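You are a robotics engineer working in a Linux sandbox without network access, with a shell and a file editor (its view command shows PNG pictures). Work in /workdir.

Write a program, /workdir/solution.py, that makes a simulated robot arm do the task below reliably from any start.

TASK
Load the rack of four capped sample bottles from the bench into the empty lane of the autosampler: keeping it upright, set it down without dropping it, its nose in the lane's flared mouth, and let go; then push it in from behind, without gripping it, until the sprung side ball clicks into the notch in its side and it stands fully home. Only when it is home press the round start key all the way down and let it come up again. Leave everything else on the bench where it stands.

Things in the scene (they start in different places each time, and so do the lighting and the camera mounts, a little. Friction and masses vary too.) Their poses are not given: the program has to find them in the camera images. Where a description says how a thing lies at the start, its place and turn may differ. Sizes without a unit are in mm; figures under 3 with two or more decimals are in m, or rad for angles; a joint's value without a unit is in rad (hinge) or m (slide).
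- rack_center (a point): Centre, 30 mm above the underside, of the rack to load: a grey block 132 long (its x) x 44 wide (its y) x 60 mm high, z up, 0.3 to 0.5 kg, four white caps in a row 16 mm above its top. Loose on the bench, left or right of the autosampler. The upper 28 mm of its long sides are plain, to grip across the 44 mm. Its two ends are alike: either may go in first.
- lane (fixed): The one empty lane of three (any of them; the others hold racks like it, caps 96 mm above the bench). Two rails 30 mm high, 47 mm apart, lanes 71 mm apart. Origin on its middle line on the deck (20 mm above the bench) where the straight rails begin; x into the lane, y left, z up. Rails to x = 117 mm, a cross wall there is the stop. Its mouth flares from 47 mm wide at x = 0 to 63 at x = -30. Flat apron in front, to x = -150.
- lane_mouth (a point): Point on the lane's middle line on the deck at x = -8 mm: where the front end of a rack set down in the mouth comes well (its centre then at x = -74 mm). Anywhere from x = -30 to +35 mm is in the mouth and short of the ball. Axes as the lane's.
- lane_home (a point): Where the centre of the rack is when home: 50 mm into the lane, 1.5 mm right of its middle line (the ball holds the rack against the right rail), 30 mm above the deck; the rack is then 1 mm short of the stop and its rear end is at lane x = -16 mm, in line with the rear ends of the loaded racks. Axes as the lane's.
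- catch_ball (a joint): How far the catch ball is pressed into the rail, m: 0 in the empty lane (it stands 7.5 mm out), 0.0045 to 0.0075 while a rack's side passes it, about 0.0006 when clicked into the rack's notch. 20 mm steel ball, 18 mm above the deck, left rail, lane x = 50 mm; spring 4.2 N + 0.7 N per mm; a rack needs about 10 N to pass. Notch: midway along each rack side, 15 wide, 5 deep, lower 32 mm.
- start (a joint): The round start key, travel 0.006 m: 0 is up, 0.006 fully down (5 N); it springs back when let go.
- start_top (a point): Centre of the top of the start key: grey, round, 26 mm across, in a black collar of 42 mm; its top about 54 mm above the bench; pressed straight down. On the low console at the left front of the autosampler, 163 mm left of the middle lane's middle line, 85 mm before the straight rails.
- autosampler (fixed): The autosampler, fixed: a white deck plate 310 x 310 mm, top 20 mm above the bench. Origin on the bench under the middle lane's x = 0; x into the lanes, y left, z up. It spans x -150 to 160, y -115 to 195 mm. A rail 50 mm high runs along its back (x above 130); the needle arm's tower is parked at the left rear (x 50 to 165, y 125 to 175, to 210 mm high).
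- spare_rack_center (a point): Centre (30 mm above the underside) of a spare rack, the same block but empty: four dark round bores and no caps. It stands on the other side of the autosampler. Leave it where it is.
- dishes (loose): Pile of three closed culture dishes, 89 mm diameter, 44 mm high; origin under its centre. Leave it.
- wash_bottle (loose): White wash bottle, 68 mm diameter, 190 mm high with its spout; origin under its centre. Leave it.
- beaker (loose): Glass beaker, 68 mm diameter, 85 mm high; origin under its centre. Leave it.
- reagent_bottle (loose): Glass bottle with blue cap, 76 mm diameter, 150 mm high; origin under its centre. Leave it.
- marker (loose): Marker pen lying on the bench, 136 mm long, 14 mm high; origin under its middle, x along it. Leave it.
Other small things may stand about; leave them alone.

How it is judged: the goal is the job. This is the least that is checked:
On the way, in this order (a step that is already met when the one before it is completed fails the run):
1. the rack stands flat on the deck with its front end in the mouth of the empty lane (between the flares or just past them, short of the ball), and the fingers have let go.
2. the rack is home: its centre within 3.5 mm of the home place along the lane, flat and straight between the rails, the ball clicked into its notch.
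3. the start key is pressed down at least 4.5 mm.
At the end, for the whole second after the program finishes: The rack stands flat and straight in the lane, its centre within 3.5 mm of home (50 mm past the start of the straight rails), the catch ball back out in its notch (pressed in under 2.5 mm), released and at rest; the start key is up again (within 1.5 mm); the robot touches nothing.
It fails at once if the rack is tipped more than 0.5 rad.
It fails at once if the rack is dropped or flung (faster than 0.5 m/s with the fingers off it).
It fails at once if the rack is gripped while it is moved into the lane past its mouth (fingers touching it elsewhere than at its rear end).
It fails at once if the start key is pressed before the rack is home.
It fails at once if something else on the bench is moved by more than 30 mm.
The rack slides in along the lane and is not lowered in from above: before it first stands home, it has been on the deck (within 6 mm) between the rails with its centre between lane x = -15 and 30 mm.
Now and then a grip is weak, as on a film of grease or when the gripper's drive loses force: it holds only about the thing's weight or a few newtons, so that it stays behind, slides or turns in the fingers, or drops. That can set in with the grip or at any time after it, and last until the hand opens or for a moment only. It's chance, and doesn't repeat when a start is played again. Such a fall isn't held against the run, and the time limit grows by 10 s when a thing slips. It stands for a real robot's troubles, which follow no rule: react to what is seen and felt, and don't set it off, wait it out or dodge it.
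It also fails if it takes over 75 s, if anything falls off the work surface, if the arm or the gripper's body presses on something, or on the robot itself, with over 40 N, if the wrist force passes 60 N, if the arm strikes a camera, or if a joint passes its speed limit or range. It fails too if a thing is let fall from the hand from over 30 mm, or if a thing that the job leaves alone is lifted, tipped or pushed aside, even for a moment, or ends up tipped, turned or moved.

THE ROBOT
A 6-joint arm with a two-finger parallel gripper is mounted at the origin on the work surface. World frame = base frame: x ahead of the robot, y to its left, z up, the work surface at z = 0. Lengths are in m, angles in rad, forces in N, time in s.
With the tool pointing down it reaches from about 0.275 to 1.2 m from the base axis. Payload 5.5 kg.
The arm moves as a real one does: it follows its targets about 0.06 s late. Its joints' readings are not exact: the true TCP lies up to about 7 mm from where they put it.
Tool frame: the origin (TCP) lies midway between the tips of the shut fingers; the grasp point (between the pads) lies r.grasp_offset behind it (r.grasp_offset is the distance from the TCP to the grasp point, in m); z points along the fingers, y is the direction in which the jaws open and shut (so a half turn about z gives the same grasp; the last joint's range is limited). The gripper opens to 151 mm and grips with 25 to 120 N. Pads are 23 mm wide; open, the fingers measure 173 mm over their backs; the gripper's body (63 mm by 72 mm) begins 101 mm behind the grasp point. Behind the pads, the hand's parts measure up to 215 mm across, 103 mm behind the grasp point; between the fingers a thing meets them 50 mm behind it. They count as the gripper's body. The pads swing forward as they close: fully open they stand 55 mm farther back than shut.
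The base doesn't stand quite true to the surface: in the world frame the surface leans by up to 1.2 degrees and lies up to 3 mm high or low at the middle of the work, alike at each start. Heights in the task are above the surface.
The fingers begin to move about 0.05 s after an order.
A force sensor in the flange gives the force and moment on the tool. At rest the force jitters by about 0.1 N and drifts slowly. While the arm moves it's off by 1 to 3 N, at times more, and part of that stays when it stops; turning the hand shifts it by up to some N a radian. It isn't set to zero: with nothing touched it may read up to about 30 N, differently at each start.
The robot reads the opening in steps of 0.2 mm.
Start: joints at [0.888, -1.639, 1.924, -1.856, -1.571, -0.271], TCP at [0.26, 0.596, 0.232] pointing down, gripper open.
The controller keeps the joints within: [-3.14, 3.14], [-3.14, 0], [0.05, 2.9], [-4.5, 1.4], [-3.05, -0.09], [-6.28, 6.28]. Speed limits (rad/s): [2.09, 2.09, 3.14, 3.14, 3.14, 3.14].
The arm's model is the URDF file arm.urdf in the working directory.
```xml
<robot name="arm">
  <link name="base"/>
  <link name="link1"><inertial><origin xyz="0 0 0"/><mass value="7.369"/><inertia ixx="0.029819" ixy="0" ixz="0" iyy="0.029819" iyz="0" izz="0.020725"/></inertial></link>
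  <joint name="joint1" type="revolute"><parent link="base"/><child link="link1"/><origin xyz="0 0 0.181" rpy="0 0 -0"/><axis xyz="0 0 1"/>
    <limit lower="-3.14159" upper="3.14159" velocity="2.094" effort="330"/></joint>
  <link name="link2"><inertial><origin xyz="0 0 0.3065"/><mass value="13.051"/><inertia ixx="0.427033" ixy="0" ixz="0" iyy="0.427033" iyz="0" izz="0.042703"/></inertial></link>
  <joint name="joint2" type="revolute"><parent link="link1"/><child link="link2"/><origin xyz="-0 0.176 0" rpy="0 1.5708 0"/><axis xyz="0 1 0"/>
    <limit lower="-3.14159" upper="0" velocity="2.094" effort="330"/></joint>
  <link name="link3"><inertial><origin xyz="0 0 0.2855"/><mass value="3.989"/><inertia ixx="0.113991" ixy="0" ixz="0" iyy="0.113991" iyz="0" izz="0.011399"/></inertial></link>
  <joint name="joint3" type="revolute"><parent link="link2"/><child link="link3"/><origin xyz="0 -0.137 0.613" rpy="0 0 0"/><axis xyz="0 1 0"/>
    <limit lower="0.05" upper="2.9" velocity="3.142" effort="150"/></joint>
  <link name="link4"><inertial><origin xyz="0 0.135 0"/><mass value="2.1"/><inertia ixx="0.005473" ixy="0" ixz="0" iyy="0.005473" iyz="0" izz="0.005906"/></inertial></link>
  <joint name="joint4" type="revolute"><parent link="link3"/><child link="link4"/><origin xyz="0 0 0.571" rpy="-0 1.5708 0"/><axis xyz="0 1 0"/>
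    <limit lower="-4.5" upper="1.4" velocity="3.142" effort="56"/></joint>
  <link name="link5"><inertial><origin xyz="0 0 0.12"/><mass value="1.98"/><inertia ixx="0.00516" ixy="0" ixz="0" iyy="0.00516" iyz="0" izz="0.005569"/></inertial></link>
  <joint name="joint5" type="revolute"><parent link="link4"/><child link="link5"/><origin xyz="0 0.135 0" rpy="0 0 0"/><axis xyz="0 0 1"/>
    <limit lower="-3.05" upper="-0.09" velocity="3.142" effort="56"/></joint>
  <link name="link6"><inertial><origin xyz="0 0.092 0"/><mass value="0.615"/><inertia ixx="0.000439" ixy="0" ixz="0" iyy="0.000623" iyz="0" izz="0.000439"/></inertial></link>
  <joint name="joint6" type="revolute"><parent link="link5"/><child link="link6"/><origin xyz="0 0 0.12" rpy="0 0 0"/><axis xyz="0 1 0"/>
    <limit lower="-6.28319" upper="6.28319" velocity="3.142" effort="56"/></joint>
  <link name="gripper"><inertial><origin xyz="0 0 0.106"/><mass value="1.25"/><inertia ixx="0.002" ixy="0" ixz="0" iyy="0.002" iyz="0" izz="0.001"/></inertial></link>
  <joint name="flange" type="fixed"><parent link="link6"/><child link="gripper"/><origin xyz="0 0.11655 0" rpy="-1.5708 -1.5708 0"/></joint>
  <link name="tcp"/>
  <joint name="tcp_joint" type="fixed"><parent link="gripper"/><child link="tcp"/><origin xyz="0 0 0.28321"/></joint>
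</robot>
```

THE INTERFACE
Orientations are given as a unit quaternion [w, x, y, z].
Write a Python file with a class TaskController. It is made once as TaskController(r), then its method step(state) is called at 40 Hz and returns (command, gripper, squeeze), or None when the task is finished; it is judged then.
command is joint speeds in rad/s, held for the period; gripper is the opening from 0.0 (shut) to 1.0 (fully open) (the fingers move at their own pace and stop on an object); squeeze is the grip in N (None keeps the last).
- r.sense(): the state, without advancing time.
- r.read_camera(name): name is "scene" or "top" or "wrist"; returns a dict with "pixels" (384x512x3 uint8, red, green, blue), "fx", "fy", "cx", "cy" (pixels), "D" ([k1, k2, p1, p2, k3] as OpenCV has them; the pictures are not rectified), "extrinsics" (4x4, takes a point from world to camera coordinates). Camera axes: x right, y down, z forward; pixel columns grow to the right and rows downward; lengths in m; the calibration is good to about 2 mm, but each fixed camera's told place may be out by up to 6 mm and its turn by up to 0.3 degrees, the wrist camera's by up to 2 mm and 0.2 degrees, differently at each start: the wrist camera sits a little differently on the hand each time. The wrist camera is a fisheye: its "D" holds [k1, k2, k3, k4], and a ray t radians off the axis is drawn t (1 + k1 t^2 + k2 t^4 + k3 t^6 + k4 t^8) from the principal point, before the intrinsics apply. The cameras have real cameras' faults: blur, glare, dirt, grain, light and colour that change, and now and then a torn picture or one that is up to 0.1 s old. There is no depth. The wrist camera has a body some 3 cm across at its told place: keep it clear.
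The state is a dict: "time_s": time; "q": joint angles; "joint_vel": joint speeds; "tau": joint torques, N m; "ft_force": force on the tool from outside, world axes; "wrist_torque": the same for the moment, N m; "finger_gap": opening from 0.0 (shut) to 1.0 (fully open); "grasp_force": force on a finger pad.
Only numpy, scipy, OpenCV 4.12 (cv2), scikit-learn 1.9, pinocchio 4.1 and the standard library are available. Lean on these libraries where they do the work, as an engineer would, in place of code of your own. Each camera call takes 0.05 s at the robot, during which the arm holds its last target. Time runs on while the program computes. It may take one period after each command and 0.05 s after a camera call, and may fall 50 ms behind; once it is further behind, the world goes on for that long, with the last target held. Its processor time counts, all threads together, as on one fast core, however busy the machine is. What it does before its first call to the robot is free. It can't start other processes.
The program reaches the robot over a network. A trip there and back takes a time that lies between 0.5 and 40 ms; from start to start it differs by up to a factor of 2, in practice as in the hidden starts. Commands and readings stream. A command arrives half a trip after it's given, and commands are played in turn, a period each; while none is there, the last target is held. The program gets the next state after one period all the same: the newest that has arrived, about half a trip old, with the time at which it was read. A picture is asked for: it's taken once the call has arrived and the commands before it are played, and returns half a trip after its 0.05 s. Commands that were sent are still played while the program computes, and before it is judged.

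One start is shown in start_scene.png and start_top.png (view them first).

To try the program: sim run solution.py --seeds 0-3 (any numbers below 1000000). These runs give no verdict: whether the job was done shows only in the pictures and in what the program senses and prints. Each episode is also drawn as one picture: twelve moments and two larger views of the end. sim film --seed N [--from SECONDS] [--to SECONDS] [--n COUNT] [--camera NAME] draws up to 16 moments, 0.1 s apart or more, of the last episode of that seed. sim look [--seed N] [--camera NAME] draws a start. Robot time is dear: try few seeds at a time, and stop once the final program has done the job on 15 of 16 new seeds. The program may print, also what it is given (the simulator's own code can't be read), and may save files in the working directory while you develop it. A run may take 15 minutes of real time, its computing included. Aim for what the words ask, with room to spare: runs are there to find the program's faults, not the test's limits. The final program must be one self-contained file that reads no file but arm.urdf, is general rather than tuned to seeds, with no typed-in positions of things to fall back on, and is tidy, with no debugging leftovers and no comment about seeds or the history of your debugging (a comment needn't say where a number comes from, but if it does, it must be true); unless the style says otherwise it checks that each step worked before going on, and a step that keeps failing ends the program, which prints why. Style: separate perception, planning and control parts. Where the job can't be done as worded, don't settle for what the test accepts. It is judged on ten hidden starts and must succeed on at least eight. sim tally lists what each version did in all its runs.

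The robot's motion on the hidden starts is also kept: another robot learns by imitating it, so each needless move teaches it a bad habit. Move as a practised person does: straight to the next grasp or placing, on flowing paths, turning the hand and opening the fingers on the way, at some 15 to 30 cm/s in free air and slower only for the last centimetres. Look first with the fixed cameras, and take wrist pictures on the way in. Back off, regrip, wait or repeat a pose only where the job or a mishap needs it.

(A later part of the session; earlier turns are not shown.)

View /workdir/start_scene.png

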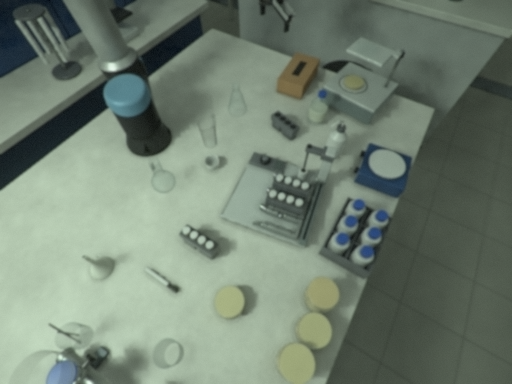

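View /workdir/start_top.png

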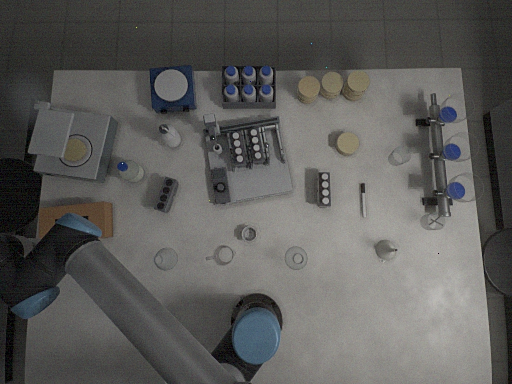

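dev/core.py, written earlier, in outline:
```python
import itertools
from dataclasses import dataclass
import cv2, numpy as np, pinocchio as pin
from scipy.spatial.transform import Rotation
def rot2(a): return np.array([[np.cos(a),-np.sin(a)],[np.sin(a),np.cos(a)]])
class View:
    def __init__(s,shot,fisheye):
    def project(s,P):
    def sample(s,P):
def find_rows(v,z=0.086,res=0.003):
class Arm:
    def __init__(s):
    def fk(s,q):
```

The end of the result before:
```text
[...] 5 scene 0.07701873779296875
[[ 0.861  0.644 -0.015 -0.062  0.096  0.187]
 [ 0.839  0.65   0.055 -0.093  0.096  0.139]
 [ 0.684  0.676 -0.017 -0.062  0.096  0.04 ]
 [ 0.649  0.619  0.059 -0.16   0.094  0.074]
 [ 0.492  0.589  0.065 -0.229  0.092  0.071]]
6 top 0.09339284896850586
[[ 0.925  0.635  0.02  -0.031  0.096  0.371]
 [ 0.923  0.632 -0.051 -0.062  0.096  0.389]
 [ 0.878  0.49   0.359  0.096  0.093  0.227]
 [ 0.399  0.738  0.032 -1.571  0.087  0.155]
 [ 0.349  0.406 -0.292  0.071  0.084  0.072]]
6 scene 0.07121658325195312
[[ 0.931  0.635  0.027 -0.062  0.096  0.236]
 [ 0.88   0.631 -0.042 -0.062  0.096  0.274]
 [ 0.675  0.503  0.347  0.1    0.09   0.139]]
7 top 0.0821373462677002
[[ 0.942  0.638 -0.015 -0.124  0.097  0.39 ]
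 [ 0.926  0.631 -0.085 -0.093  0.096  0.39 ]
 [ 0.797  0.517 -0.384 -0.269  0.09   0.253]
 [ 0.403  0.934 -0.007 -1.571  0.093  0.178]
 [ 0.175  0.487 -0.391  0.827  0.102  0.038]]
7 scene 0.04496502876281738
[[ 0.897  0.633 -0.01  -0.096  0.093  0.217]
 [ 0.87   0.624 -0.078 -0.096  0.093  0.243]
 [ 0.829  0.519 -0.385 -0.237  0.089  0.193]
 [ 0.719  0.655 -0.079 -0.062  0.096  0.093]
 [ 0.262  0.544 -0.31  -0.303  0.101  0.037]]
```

```bash
cd /workdir; cat dev/core.py > dev/survey.py; cat >> dev/survey.py <<'E'
import pickle,os
def coarse(top,scene):
    rows=[]
    for r in find_rows(top):
        if r[0]>.6 and all(np.hypot(r[1]-o[1],r[2]-o[2])>.05 for o in rows): rows.append(r)
    rows=rows[:3]
    a,b=min(itertools.combinations(range(3),2),key=lambda p:np.hypot(rows[p[0]][1]-rows[p[1]][1],rows[p[0]][2]-rows[p[1]][2]))
    rack=rows[3-a-b];A,B=sorted([np.array(rows[a][1:3]),np.array(rows[b][1:3])],key=lambda p:p[1])
    d=B-A;yaw=np.arctan2(d[1],d[0])-np.pi/2;R=rot2(yaw)
    best=None
    for e in ([0] if np.hypot(*d)>.1 else [1,-1]):
        o=(A+B)/2-R@[.05,-e*.0355-.0015]
        def br(v,y,z):
            u,w=np.meshgrid(np.linspace(-.13,-.06,8),np.linspace(y-.012,y+.012,4));return np.log(v.sample(np.dstack([np.dstack([u,w])@R.T+o,u*0+z])).mean())
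        sc=sum(br(v,.09,.02)-br(v,.163,.045) for v in(top,scene));print(e,sc)
        if best is None or sc>best[0]:best=(sc,e,o)
    return np.array(rack[1:4]),best[2],yaw,best[1]
class TaskController:
    def __init__(s,r):
        s.r=r;s.arm=Arm();s.g=s.run();s.log=[];s.shots=[];s.grip=1.
    def step(s,st):
        s.st=st
        try: c=next(s.g)
        except StopIteration:
            pickle.dump((s.log,s.shots),open(f'data/sv{s.id}.pkl','wb'));return None
        s.log.append((st,s.q.copy(),s.grip));return c,s.grip,40
    def move(s,p,T):
        p=np.array(p,float);p0=s.p.copy();n=int(T/DT)
        for i in range(1,n+1):
            u=i/n;s.p=p0+(p-p0)*u**3*(10-15*u+6*u*u);q=s.arm.ik(s.p,s.q);dq=(q-s.q)/DT;s.q=q;yield dq
    def shot(s,tag,cams=('wrist',)):
        for c in cams: s.shots.append((tag,c,s.r.read_camera(c),s.r.sense(),len(s.log)))
    def run(s):
        s.q=np.array(s.st['q']);T=s.arm.fk(s.q);s.p=np.r_[T.translation,np.arctan2(T.rotation[1,0],T.rotation[0,0]),0]
        top,scene=(View(s.r.read_camera(n),False) for n in('top','scene'))
        rack,o,yaw,e=coarse(top,scene);print(rack,o,yaw,e);s.id=int(abs(rack[1])*1000);R=rot2(yaw)
        s.shots.append(('est',rack,o,yaw,e))
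        s.grip=.46
        yield from s.move([*rack[:2],.23,rack[2],0],3)
        s.shot('r23')
        yield from s.move([*rack[:2],.17,rack[2],0],.5)
        s.shot('mv')
        yield from s.move([*rack[:2],.11,rack[2],0],.7)
        yield from s.move(s.p,.3);s.shot('r11')
        s.grip=.29
        yield from s.move([*rack[:2],.14,rack[2],0],.5)
        yield from s.move([*(o+R@[-.074,e*.071]),.13,yaw,0],2);yield from s.move(s.p,.3);s.shot('l13')
        yield from s.move([*(o+R@[-.074,e*.071]),.07,yaw,0],.8);yield from s.move(s.p,.3);s.shot('l07')
        s.grip=0
        yield from s.move([*(o+R@[-.10,e*.071]),.05,yaw,-.2],.8);yield from s.move(s.p,.3);s.shot('push',('wrist','scene'))
        yield from s.move([*(o+R@[-.10,e*.071]),.10,yaw,0],.8)
        yield from s.move([*(o+R@[-.085,.163]),.10,yaw,0],1);yield from s.move(s.p,.3);s.shot('k10')
        yield from s.move([*(o+R@[-.085,.163]),.075,yaw,0],.6);yield from s.move(s.p,.3);s.shot('k07',('wrist','scene'))
E
sim run dev/survey.py --seeds 1-2; ls data pics
```

```text
seed 1: ran (14.22 s)
  peaks (forces smoothed over 0.04 s; joint_speed as a share of its limit): {'wrist_N': 2.37, 'joint_speed': 0.81}
  printed:
    0 1.2329063
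    [ 0.37625    -0.25125    -0.15991312] [0.57545999 0.0079778 ] 0.18599708979416207 0
seed 2: ran (14.24 s)
  peaks (forces smoothed over 0.04 s; joint_speed as a share of its limit): {'wrist_N': 2.51, 'joint_speed': 0.45}
  printed:
    1 -1.0206137
    -1 1.7242541
    [ 0.467       0.25575    -0.13255153] [ 0.57539195 -0.04819617] -0.15824032445087854 -1
seed 1 drawn, picture: /workdir/pics/film_10_1.png
seed 2 drawn, picture: /workdir/pics/film_10_2.png
2 run
data:
cap0.pkl
cap1.pkl
cap2.pkl
cap3.pkl
cap4.pkl
cap5.pkl
cap6.pkl
cap7.pkl
sv251.pkl
sv255.pkl

pics:
all_scene.png
all_top.png
all_wrist.png
film_10_1.png
film_10_2.png
o.png
```

```bash
cd /workdir; cat > dev/v3.py <<'E'
import sys;sys.path.insert(0,'dev')
from core import *;import pickle
np.set_printoptions(precision=4,suppress=True)
for f in('251','255'):
    log,sh=pickle.load(open(f'data/sv{f}.pkl','rb'))
    im=[s[2]['pixels'] for s in sh[1:] if s[0]!='mv']
    im=[cv2.resize(np.clip(i*(235/np.percentile(i,99)),0,255).astype(np.uint8),None,fx=1.3,fy=1.3,interpolation=cv2.INTER_CUBIC) for i in im]
    cv2.imwrite(f'pics/s{f}.png',np.vstack([np.hstack(im[i:i+3]) for i in (0,3,6)])[...,::-1])
    a=Arm()
    for s in sh[1:]:
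        st,q,g=log[s[4]-1];print(s[0],s[3]['time_s']-st['time_s'],s[3]['q']-q,s[3]['finger_gap'],s[3]['ft_force'])
    print(np.diff([l[0]['time_s'] for l in log])[110:170])
E
python3 dev/v3.py
```

View /workdir/pics/s251.png

View /workdir/pics/s255.png

View /workdir/pics/film_10_2.png

```text
r23 0.07500000000000018 [-0.0001  0.0001 -0.      0.     -0.     -0.    ] 0.4601724137931035 [ -4.5953 -10.5681  -5.0907]
mv 0.07499999999999973 [-0.      0.0001  0.0006  0.0004 -0.      0.    ] 0.4601724137931035 [ -4.6378 -10.8017  -5.9413]
r11 0.07500000000000018 [ 0.  0.  0.  0. -0. -0.] 0.4601724137931035 [ -4.8942 -11.3668  -5.1877]
l13 0.08339999999999925 [-0. -0.  0.  0.  0. -0.] 0.29047082228116716 [ -3.6105 -12.4627  -5.0912]
l07 0.07500000000000107 [-0. -0.  0. -0. -0. -0.] 0.29047082228116716 [ -3.4023 -11.9458  -4.6042]
push 0.07500000000000107 [-0. -0. -0.  0. -0. -0.] 0.0 [ -3.3062 -12.013   -5.2781]
push 0.1333000000000002 [-0. -0. -0.  0.  0.  0.] 0.0 [ -3.5797 -11.9167  -5.2055]
k10 0.07499999999999929 [ 0. -0. -0.  0.  0. -0.] 0.0 [ -3.2303 -12.6408  -5.4096]
k07 0.07499999999999929 [-0.  0. -0.  0.  0. -0.] 0.0 [ -3.2138 -11.4073  -4.3442]
k07 0.125 [-0. -0.  0.  0. -0. -0.] 0.0 [ -3.2678 -11.7069  -4.2586]
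[0.025 0.025 0.025 0.025 0.025 0.025 0.025 0.025 0.025 0.025 0.075 0.025
 0.025 0.025 0.025 0.025 0.025 0.025 0.025 0.025 0.025 0.025 0.025 0.025
 0.025 0.025 0.025 0.025 0.025 0.025 0.075 0.025 0.025 0.025 0.025 0.025
 0.025 0.025 0.025 0.025 0.025 0.025 0.025 0.025 0.025 0.025 0.025 0.025
 0.025 0.025 0.025 0.025 0.025 0.025 0.025 0.025 0.025 0.025 0.025 0.025]
r23 0.07500000000000018 [-0.0001  0.     -0.      0.     -0.     -0.    ] 0.4601724137931035 [ -2.5519  -5.4146 -16.9526]
mv 0.0833999999999997 [-0.      0.0003  0.0006  0.0003  0.     -0.    ] 0.4601724137931035 [ -2.769   -5.8772 -17.0529]
r11 0.07500000000000018 [-0. -0.  0. -0.  0. -0.] 0.4601724137931035 [ -1.9358  -5.1889 -16.076 ]
l13 0.08329999999999949 [-0.  0. -0.  0.  0. -0.] 0.29047082228116716 [ -3.0478  -4.8294 -16.6642]
l07 0.07500000000000107 [-0.  0. -0. -0.  0. -0.] 0.29047082228116716 [ -2.1904  -5.5116 -16.7163]
push 0.08329999999999949 [-0. -0.  0. -0.  0.  0.] 0.0 [ -2.7287  -5.5019 -16.5864]
push 0.1333000000000002 [-0. -0. -0. -0.  0. -0.] 0.0 [ -2.6204  -5.6554 -16.5239]
k10 0.07499999999999929 [ 0. -0. -0. -0.  0. -0.] 0.0 [ -2.2281  -6.1108 -16.6635]
k07 0.08340000000000103 [-0. -0. -0. -0.  0. -0.] 0.0 [ -2.8102  -5.417  -16.348 ]
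k07 0.13340000000000174 [-0. -0. -0.  0.  0. -0.] -0.0 [ -2.7492  -5.7675 -16.4348]
[0.025  0.025  0.025  0.025  0.025  0.025  0.025  0.025  0.025  0.025
 0.075  0.025  0.025  0.025  0.025  0.025  0.025  0.025  0.025  0.025
 0.025  0.025  0.025  0.025  0.025  0.025  0.025  0.025  0.025  0.025
 0.0834 0.025  0.025  0.025  0.025  0.025  0.025  0.025  0.025  0.025
 0.025  0.025  0.025  0.025  0.025  0.025  0.025  0.025  0.025  0.025
 0.025  0.025  0.025  0.025  0.025  0.025  0.025  0.025  0.025  0.025 ]
```

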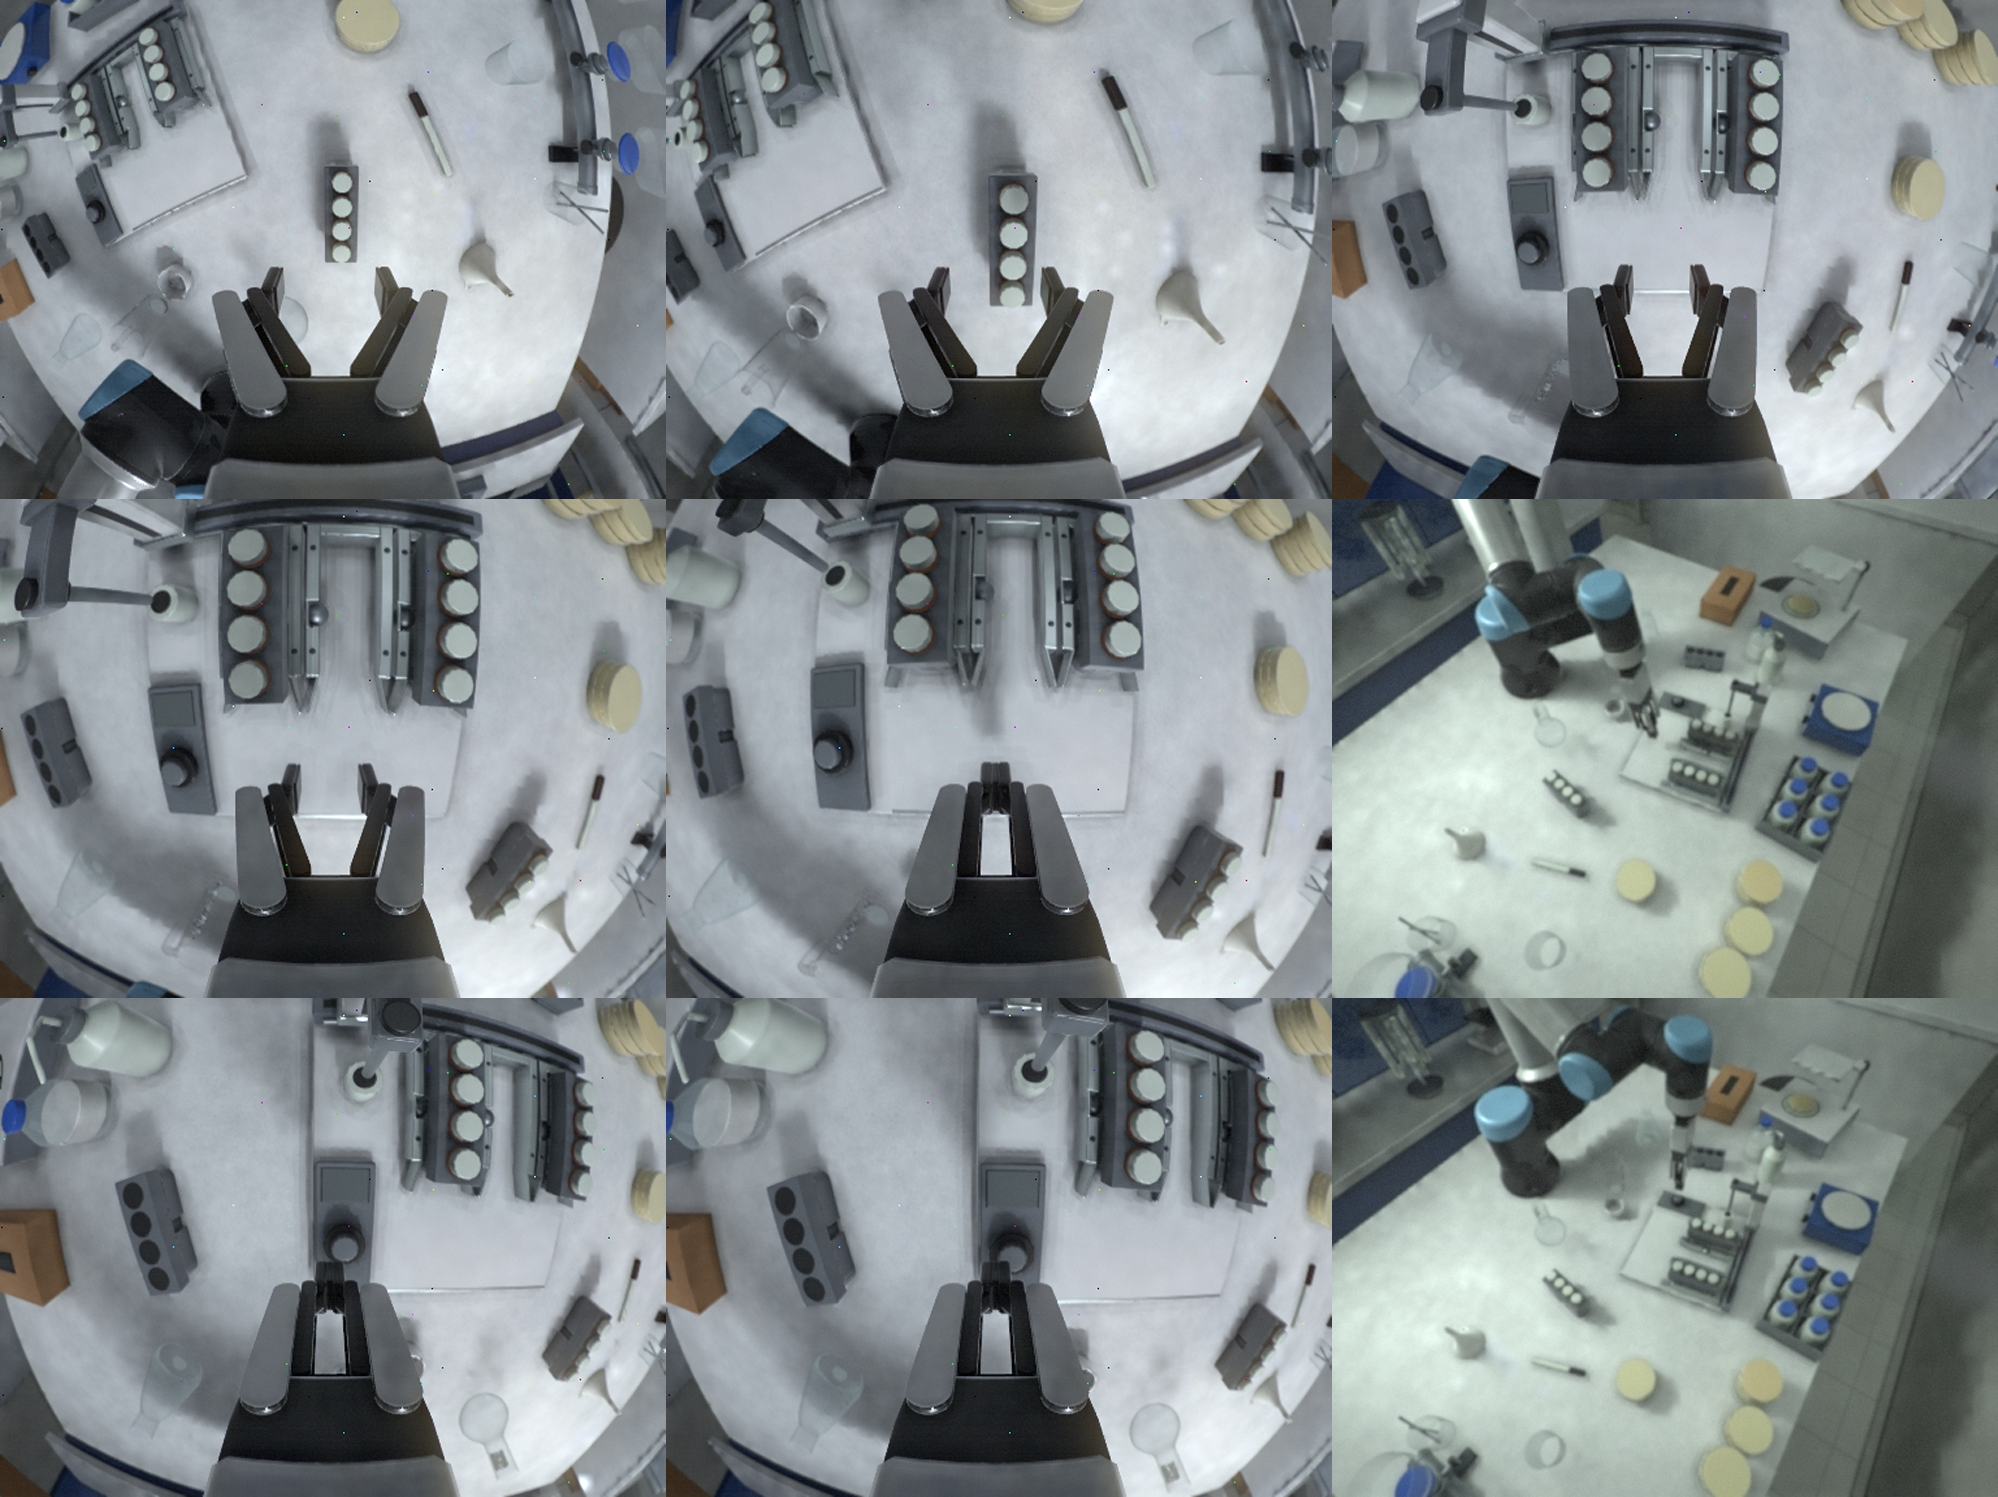

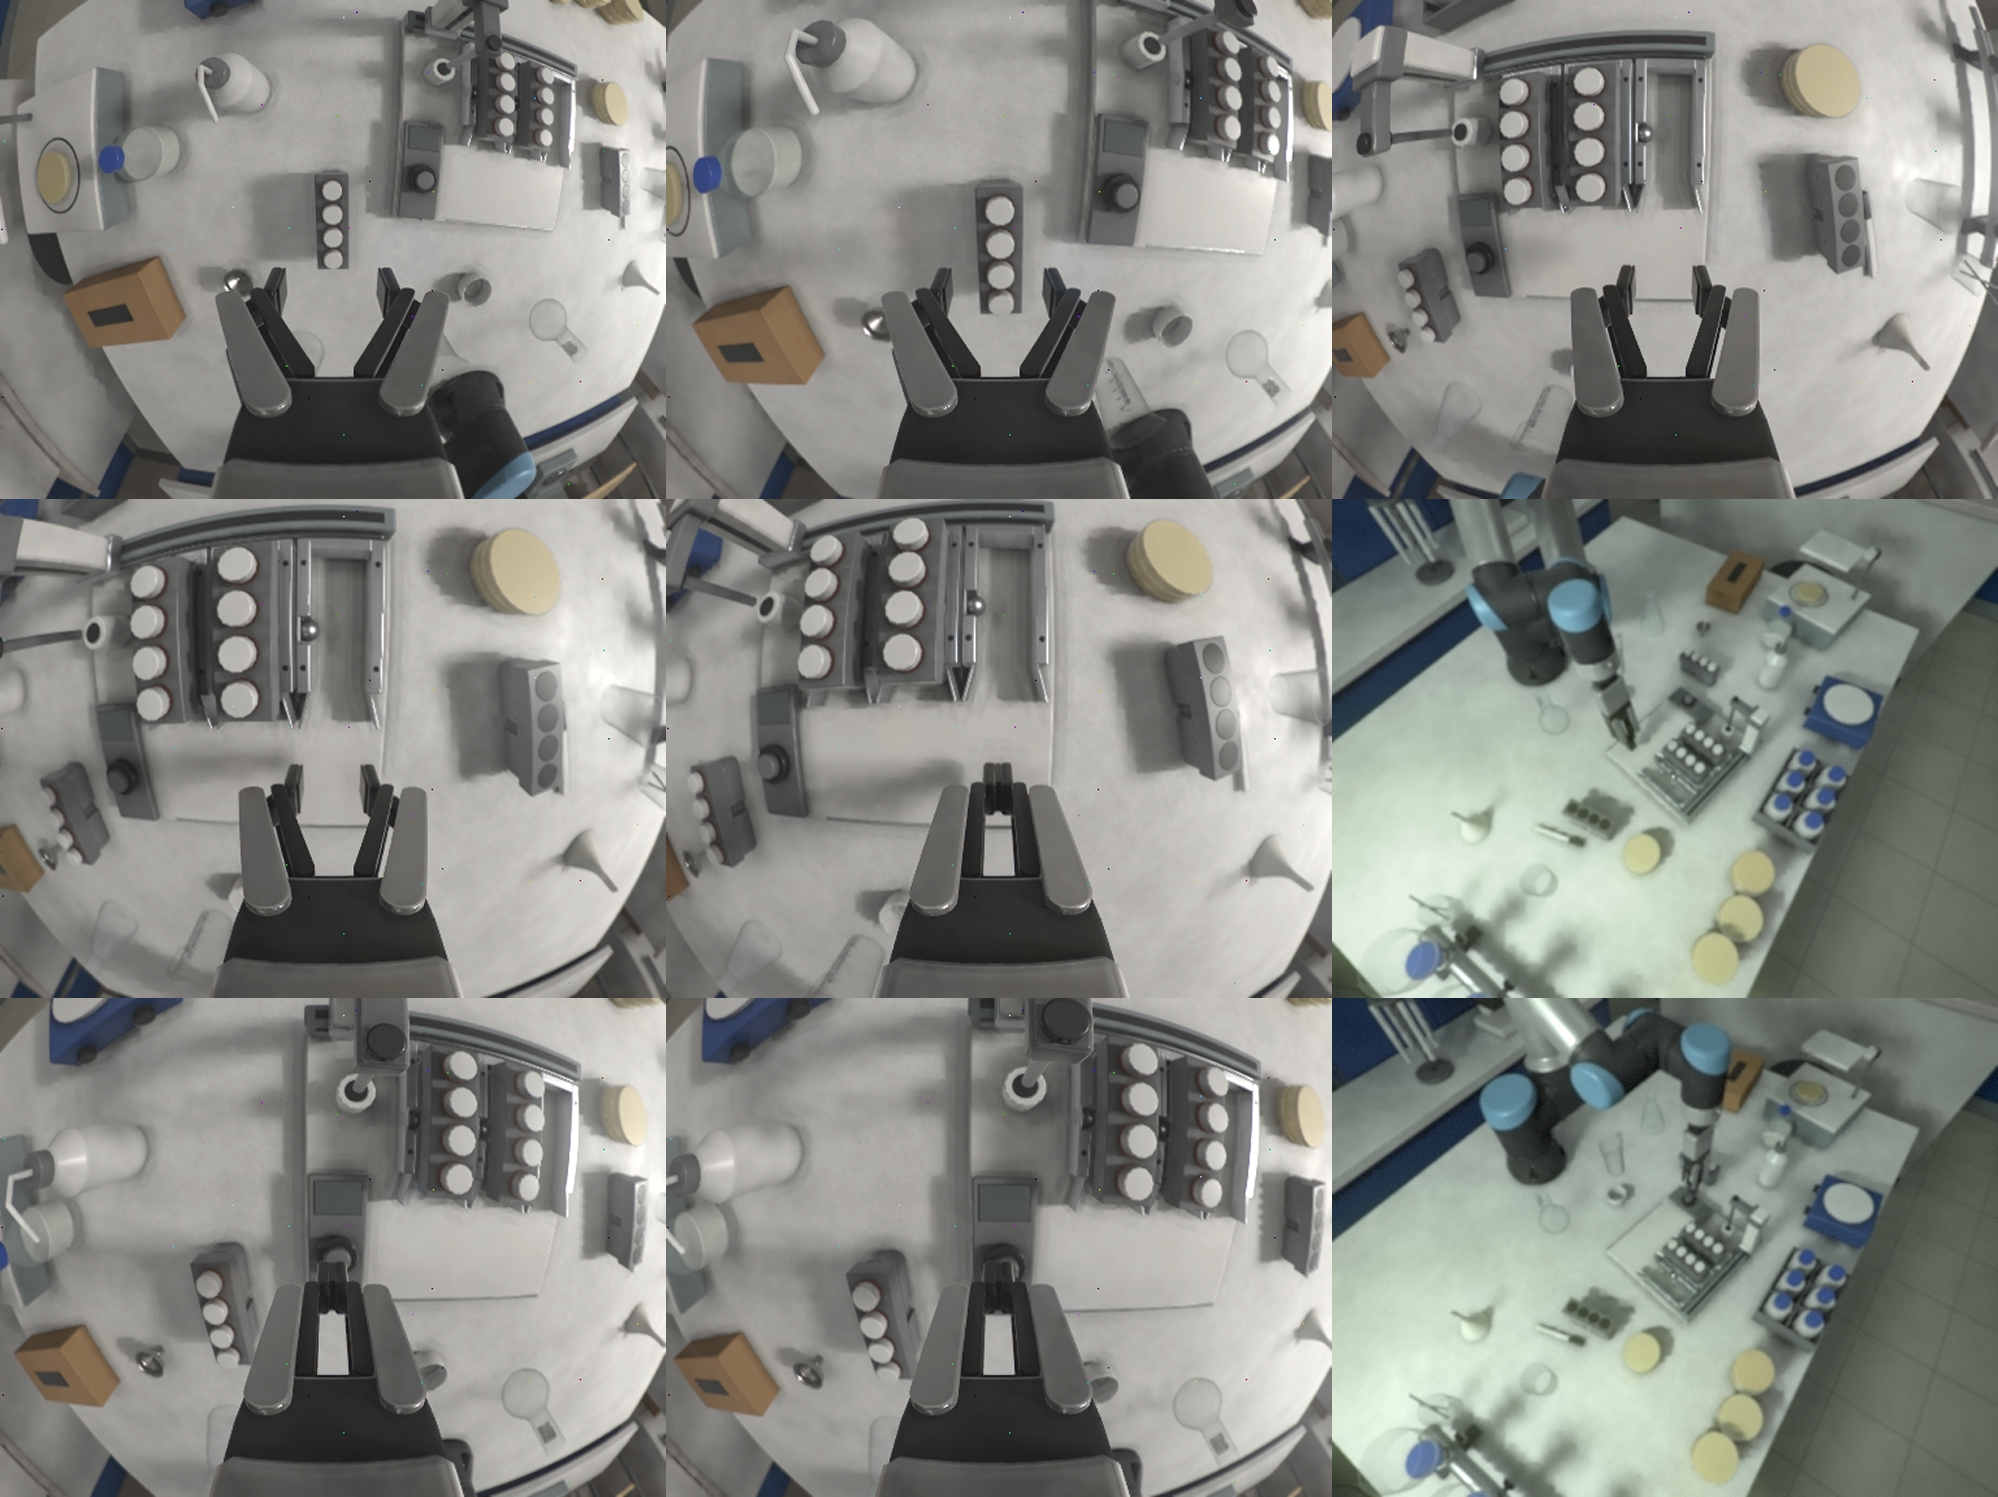

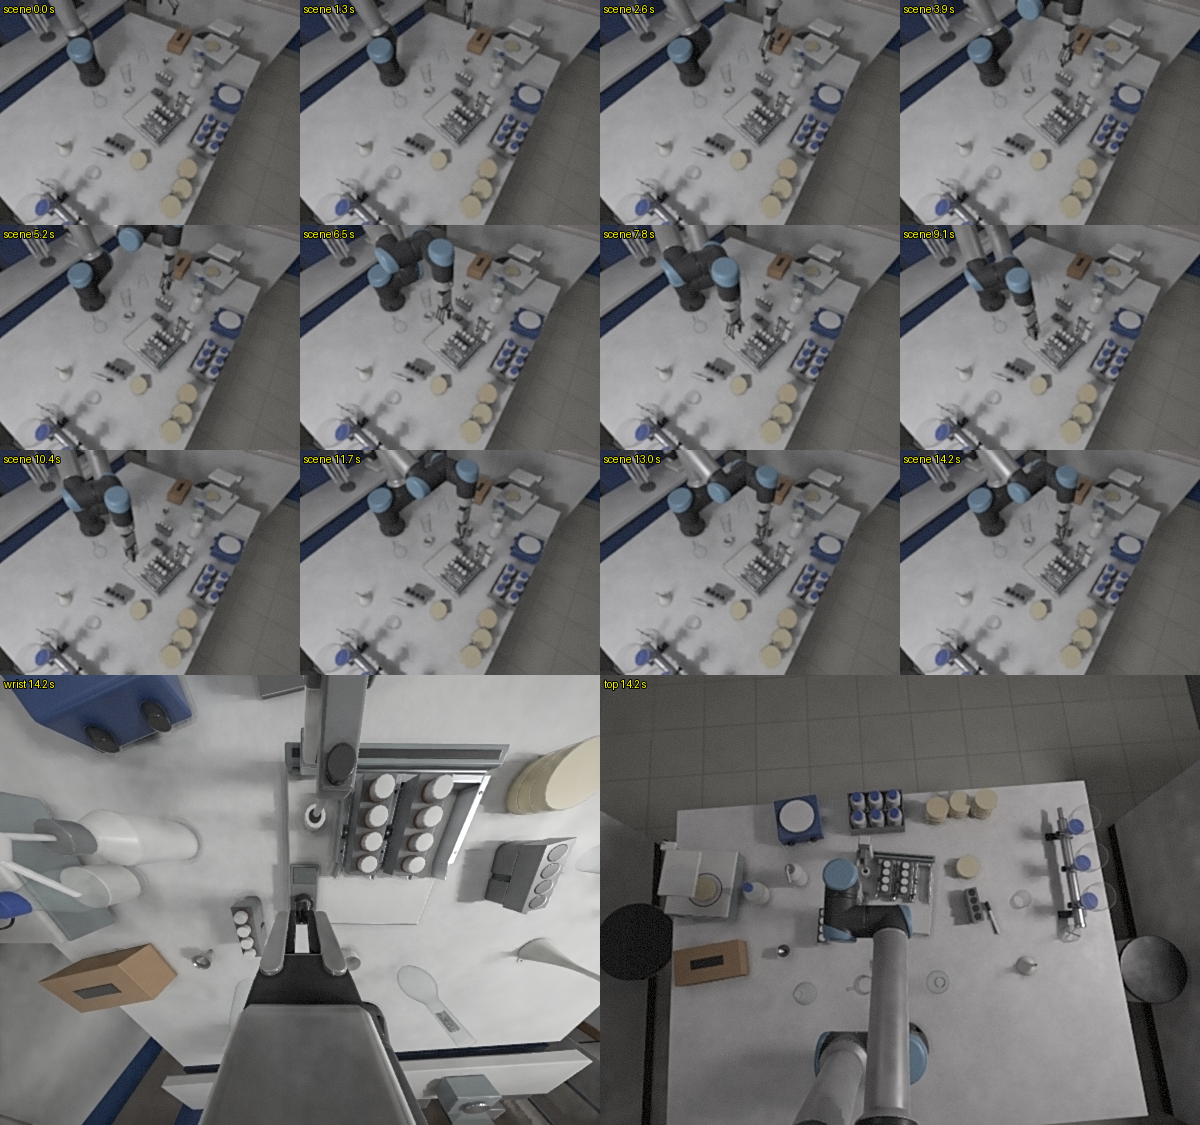

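```bash
cd /workdir; cat > dev/v4.py <<'E'
import sys;sys.path.insert(0,'dev')
from core import *;import pickle
out=[]
for f in('251','255'):
    log,sh=pickle.load(open(f'data/sv{f}.pkl','rb'));_,rack,o,yaw,e=sh[0];row=[]
    for s in sh[1:]:
        if s[0] in('l13','l07'):
            v=View(s[2],True);X,Y=np.meshgrid(np.arange(.13,-.04,-.00025),np.arange(.115,-.115,-.00025),indexing='ij')
            P=np.dstack([np.dstack([X,Y])@rot2(yaw).T+o,X*0+.096])
            row.append(cv2.remap(s[2]['pixels'],v.project(P).astype(np.float32),None,cv2.INTER_CUBIC))
    out.append(np.hstack(row))
cv2.imwrite('pics/o.png',np.vstack(out)[...,::-1])
E
python3 dev/v4.py
```

View /workdir/pics/o.png

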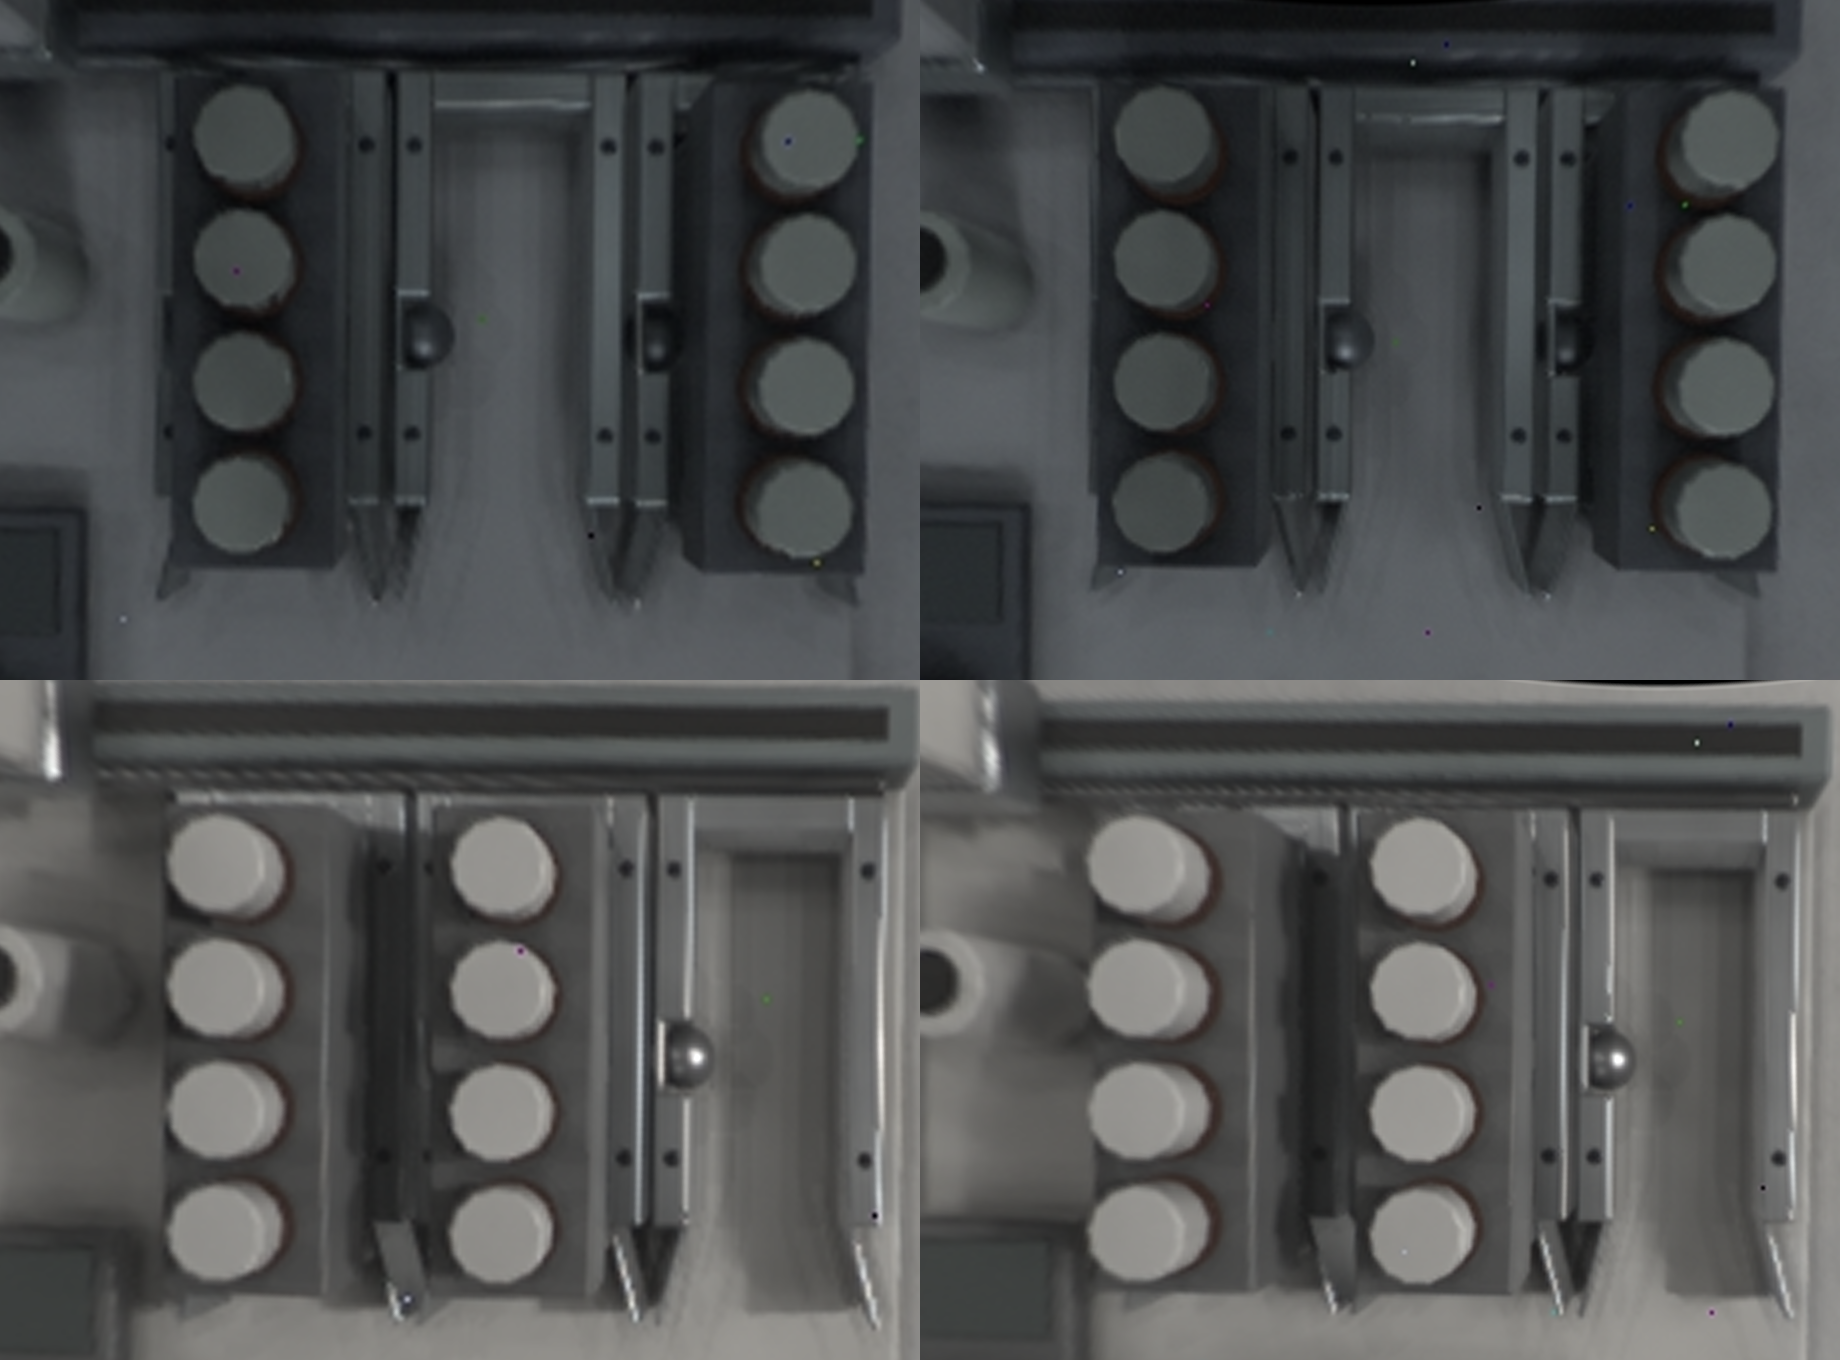

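```bash
cd /workdir; cat > dev/fit.py <<'E'
from core import *
from scipy.optimize import least_squares
CAP_R=0.0125
def pose(x,y,z,yaw):
    T=np.eye(4);T[:2,:2]=rot2(yaw);T[:3,3]=x,y,z;return T
def apply(T,P): return P@T[:3,:3].T+T[:3,3]
def nudge(T,p):
    N=np.eye(4);N[:3,:3]=pin.exp3(np.array(p[3:6]));N[:3,3]=p[:3];return T@N
def match(v,caps,T,reach=.024,turn=.15,res=.002):
    half=np.abs(caps).max(0)+.02
    ax=[np.arange(-n,n+1)*res for n in np.round(half/res).astype(int)]
    G=np.dstack(np.meshgrid(*ax,indexing='ij'))
    d=np.linalg.norm(G[:,:,None]-caps,axis=-1).min(-1)
    tm=np.clip((CAP_R-d)/.003+.5,0,1).astype(np.float32);m=(d<.019)
    tm=np.where(m,tm-tm[m].mean(),0).astype(np.float32)
    k=int(reach/res)
    ax=[np.arange(-n-k,n+k+1)*res for n in np.round(half/res).astype(int)]
    G=np.dstack(np.meshgrid(*ax,indexing='ij'));G=np.dstack([G,G[...,0]*0-.003]);best=(-1,)
    for a in np.arange(-turn,turn+.01,.05):
        Ta=T@pose(0,0,0,a);r=cv2.matchTemplate(np.log(v.sample(apply(Ta,G))+8),tm,cv2.TM_CCORR)
        i,j=np.unravel_index(r.argmax(),r.shape)
        if r[i,j]>best[0]:best=(r[i,j],Ta@pose((i-k)*res,(j-k)*res,0,0))
    return best[1]
def fit(v,caps,T,tilt=(.01,.01),dbg=None):
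    a=np.arange(28)*2*np.pi/28;N=np.tile(np.c_[np.cos(a),np.sin(a)],(len(caps),1));C=np.repeat(caps,28,0)
    T0=T;p=np.zeros(7)
    for span in(.0045,.003,.002):
        eye=apply(np.linalg.inv(T),v.eye)
        far=((eye[:2]-C)*N).sum(1)/eye[2]<.06;c,n=C[far],N[far]
        s=CAP_R+np.arange(-span,span+1e-6,.00025)
        P=c[:,None]+n[:,None]*s[:,None];P=np.dstack([P,P[...,0]*0])
        g=-cv2.Sobel(cv2.GaussianBlur(v.sample(apply(T,P)),(7,1),1.5),-1,1,0,ksize=1)
        k=g.argmax(1);i=np.arange(len(k));pk=g[i,k]
        ok=(k>1)&(k<len(s)-2)&(pk>.3*np.median(pk))
        i,k=i[ok],k[ok];l,m,r=g[i,k-1],g[i,k],g[i,k+1]
        rad=s[k]+.00025*.5*(l-r)/(l-2*m+r-1e-9)
        W=apply(T,np.c_[c[ok]+n[ok]*rad[:,None],rad*0]);rays=W-v.eye;c=c[ok]
        def res(p):
            Tp=nudge(T0,p);e=(v.eye-Tp[:3,3])@Tp[:3,:3];d=rays@Tp[:3,:3]
            h=e[:2]-d[:,:2]*(e[2]/d[:,2:])
            return np.r_[np.linalg.norm(h-c,axis=1)-CAP_R-p[6],.0003*p[2:5]/[.01,*tilt],.0003*p[6]/.0005]*1000
        sol=least_squares(res,p,loss='soft_l1',f_scale=.3,x_scale=[.001]*3+[.02]*3+[.001],max_nfev=8,ftol=1e-3);p=sol.x;T=nudge(T0,p)
    r=sol.fun[:-4]
    if dbg is not None: dbg.append((W,r))
    return T,(np.abs(r)<.6).sum()/far.sum(),np.median(np.abs(r)),p[6]
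def row(y=0,pitch=CAP_PITCH): return np.c_[(np.arange(4)-1.5)*pitch,np.full(4,y)]
def six(T): return np.r_[T[:3,3]*1000,np.degrees(Rotation.from_matrix(T[:3,:3]).as_euler('ZYX'))]
E
cat > dev/t2.py <<'E'
import sys;sys.path.insert(0,'dev')
from fit import *;import pickle,time
np.set_printoptions(precision=2,suppress=True,linewidth=150)
for pitch in (.031,.0313):
 for f in('251','255'):
    log,sh=pickle.load(open(f'data/sv{f}.pkl','rb'));_,rack,o,yaw,e=sh[0];print(rack*1000,o*1000)
    for s in sh[1:]:
        if s[1]!='wrist':continue
        v=View(s[2],True);t=time.time()
        if s[0] in('r23','mv','r11'): caps=row(0,pitch);T=pose(*rack[:2],.076,rack[2])
        else: caps=np.vstack([row(k*.071,pitch) for k in(-1,0,1) if k!=e]);T=pose(*o,.096,yaw)@pose(.05,0,0,0)
        T=match(v,caps,T);t1=time.time();T,q,m,dr=fit(v,caps,T)
        print(s[0],six(T),'q %.2f med %.2f dr %.2f'%(q,m,dr*1000),'%.3f %.3f'%(t1-t,time.time()-t1))
E
python3 dev/t2.py
```

```text
[ 376.25 -251.25 -159.91] [575.46   7.98]
r23 [ 380.42 -267.55   72.72   -8.99   -1.3     0.25] q 0.94 med 0.20 dr -0.45 0.049 0.047
mv [ 380.18 -267.54   71.59   -8.94   -0.33    0.19] q 0.91 med 0.23 dr -0.43 0.046 0.038
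r11 [ 379.84 -267.37   71.09   -8.94   -0.61   -0.06] q 0.88 med 0.11 dr -0.33 0.041 0.035
l13 [627.06   1.28  94.26  10.12  -1.18  -0.01] q 0.98 med 0.16 dr -0.34 0.072 0.034
l07 [626.96   1.51  94.6   10.07  -0.94  -0.45] q 1.00 med 0.12 dr -0.42 0.071 0.037
push [627.07   1.69  94.65  10.16  -1.42  -0.34] q 0.97 med 0.12 dr -0.43 0.068 0.035
k10 [627.55   1.61  94.55  10.04  -0.74  -0.05] q 0.64 med 0.18 dr -0.55 0.073 0.035
k07 [627.46   1.8   94.3   10.08  -0.95   0.32] q 0.61 med 0.15 dr -0.49 0.072 0.037
[ 467.    255.75 -132.55] [575.39 -48.2 ]
r23 [462.83 252.39  69.63  -6.54  -0.98  -0.23] q 0.90 med 0.21 dr -0.42 0.043 0.034
mv [463.6  252.24  71.84  -6.42  -1.54  -0.13] q 0.90 med 0.15 dr -0.29 0.044 0.040
r11 [463.35 252.23  72.05  -6.45  -1.67  -0.16] q 0.89 med 0.16 dr -0.38 0.043 0.034
l13 [610.82 -63.23  93.94  -9.51  -0.93   0.27] q 0.98 med 0.15 dr -0.47 0.072 0.038
l07 [610.5  -63.1   94.55  -9.65  -1.09   0.07] q 1.00 med 0.12 dr -0.51 0.053 0.035
push [610.74 -62.84  94.12  -9.62  -1.37   0.14] q 0.98 med 0.11 dr -0.42 0.064 0.043
k10 [611.09 -63.47  94.89  -9.66  -1.09   0.  ] q 0.95 med 0.13 dr -0.63 0.072 0.037
k07 [611.07 -63.4   94.93  -9.66  -0.95   0.  ] q 0.97 med 0.15 dr -0.65 0.076 0.042
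[ 376.25 -251.25 -159.91] [575.46   7.98]
r23 [ 379.52 -267.55   69.19   -8.98   -1.25    0.25] q 0.93 med 0.20 dr -0.35 0.045 0.037
mv [ 379.21 -267.57   68.42   -8.95   -0.37    0.17] q 0.90 med 0.23 dr -0.31 0.044 0.036
r11 [ 378.98 -267.38   68.71   -8.95   -0.7    -0.07] q 0.88 med 0.10 dr -0.21 0.043 0.041
l13 [627.13   1.39  93.84  10.07  -0.88  -0.34] q 0.94 med 0.20 dr -0.33 0.077 0.034
l07 [627.02   1.67  94.08  10.05  -0.76  -0.73] q 0.98 med 0.15 dr -0.36 0.076 0.031
push [627.27   1.78  94.52  10.11  -0.9   -0.44] q 0.98 med 0.13 dr -0.42 0.074 0.042
k10 [628.02   0.61  92.67   9.97  -0.63  -0.44] q 0.64 med 0.17 dr -0.41 0.076 0.040
k07 [627.93   0.84  92.98  10.04  -0.91  -0.14] q 0.63 med 0.15 dr -0.42 0.065 0.043
[ 467.    255.75 -132.55] [575.39 -48.2 ]
r23 [462.11 252.45  67.33  -6.56  -1.49  -0.24] q 0.89 med 0.23 dr -0.38 0.040 0.038
mv [462.56 252.31  68.56  -6.42  -1.5   -0.15] q 0.90 med 0.18 dr -0.16 0.044 0.040
r11 [462.43 252.28  69.8   -6.44  -1.8   -0.17] q 0.89 med 0.15 dr -0.29 0.045 0.035
l13 [611.06 -62.6   91.14  -9.48  -0.87   1.21] q 0.98 med 0.17 dr -0.35 0.076 0.040
l07 [610.72 -62.48  92.37  -9.62  -1.05   0.83] q 1.00 med 0.13 dr -0.39 0.076 0.039
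push [611.5  -62.48  92.59  -9.42  -1.03   0.65] q 0.99 med 0.11 dr -0.33 0.076 0.043
k10 [611.08 -64.52  93.39  -9.73  -1.04  -0.65] q 0.95 med 0.14 dr -0.54 0.074 0.040
k07 [611.07 -64.47  93.52  -9.72  -0.87  -0.58] q 0.97 med 0.17 dr -0.54 0.077 0.052
```

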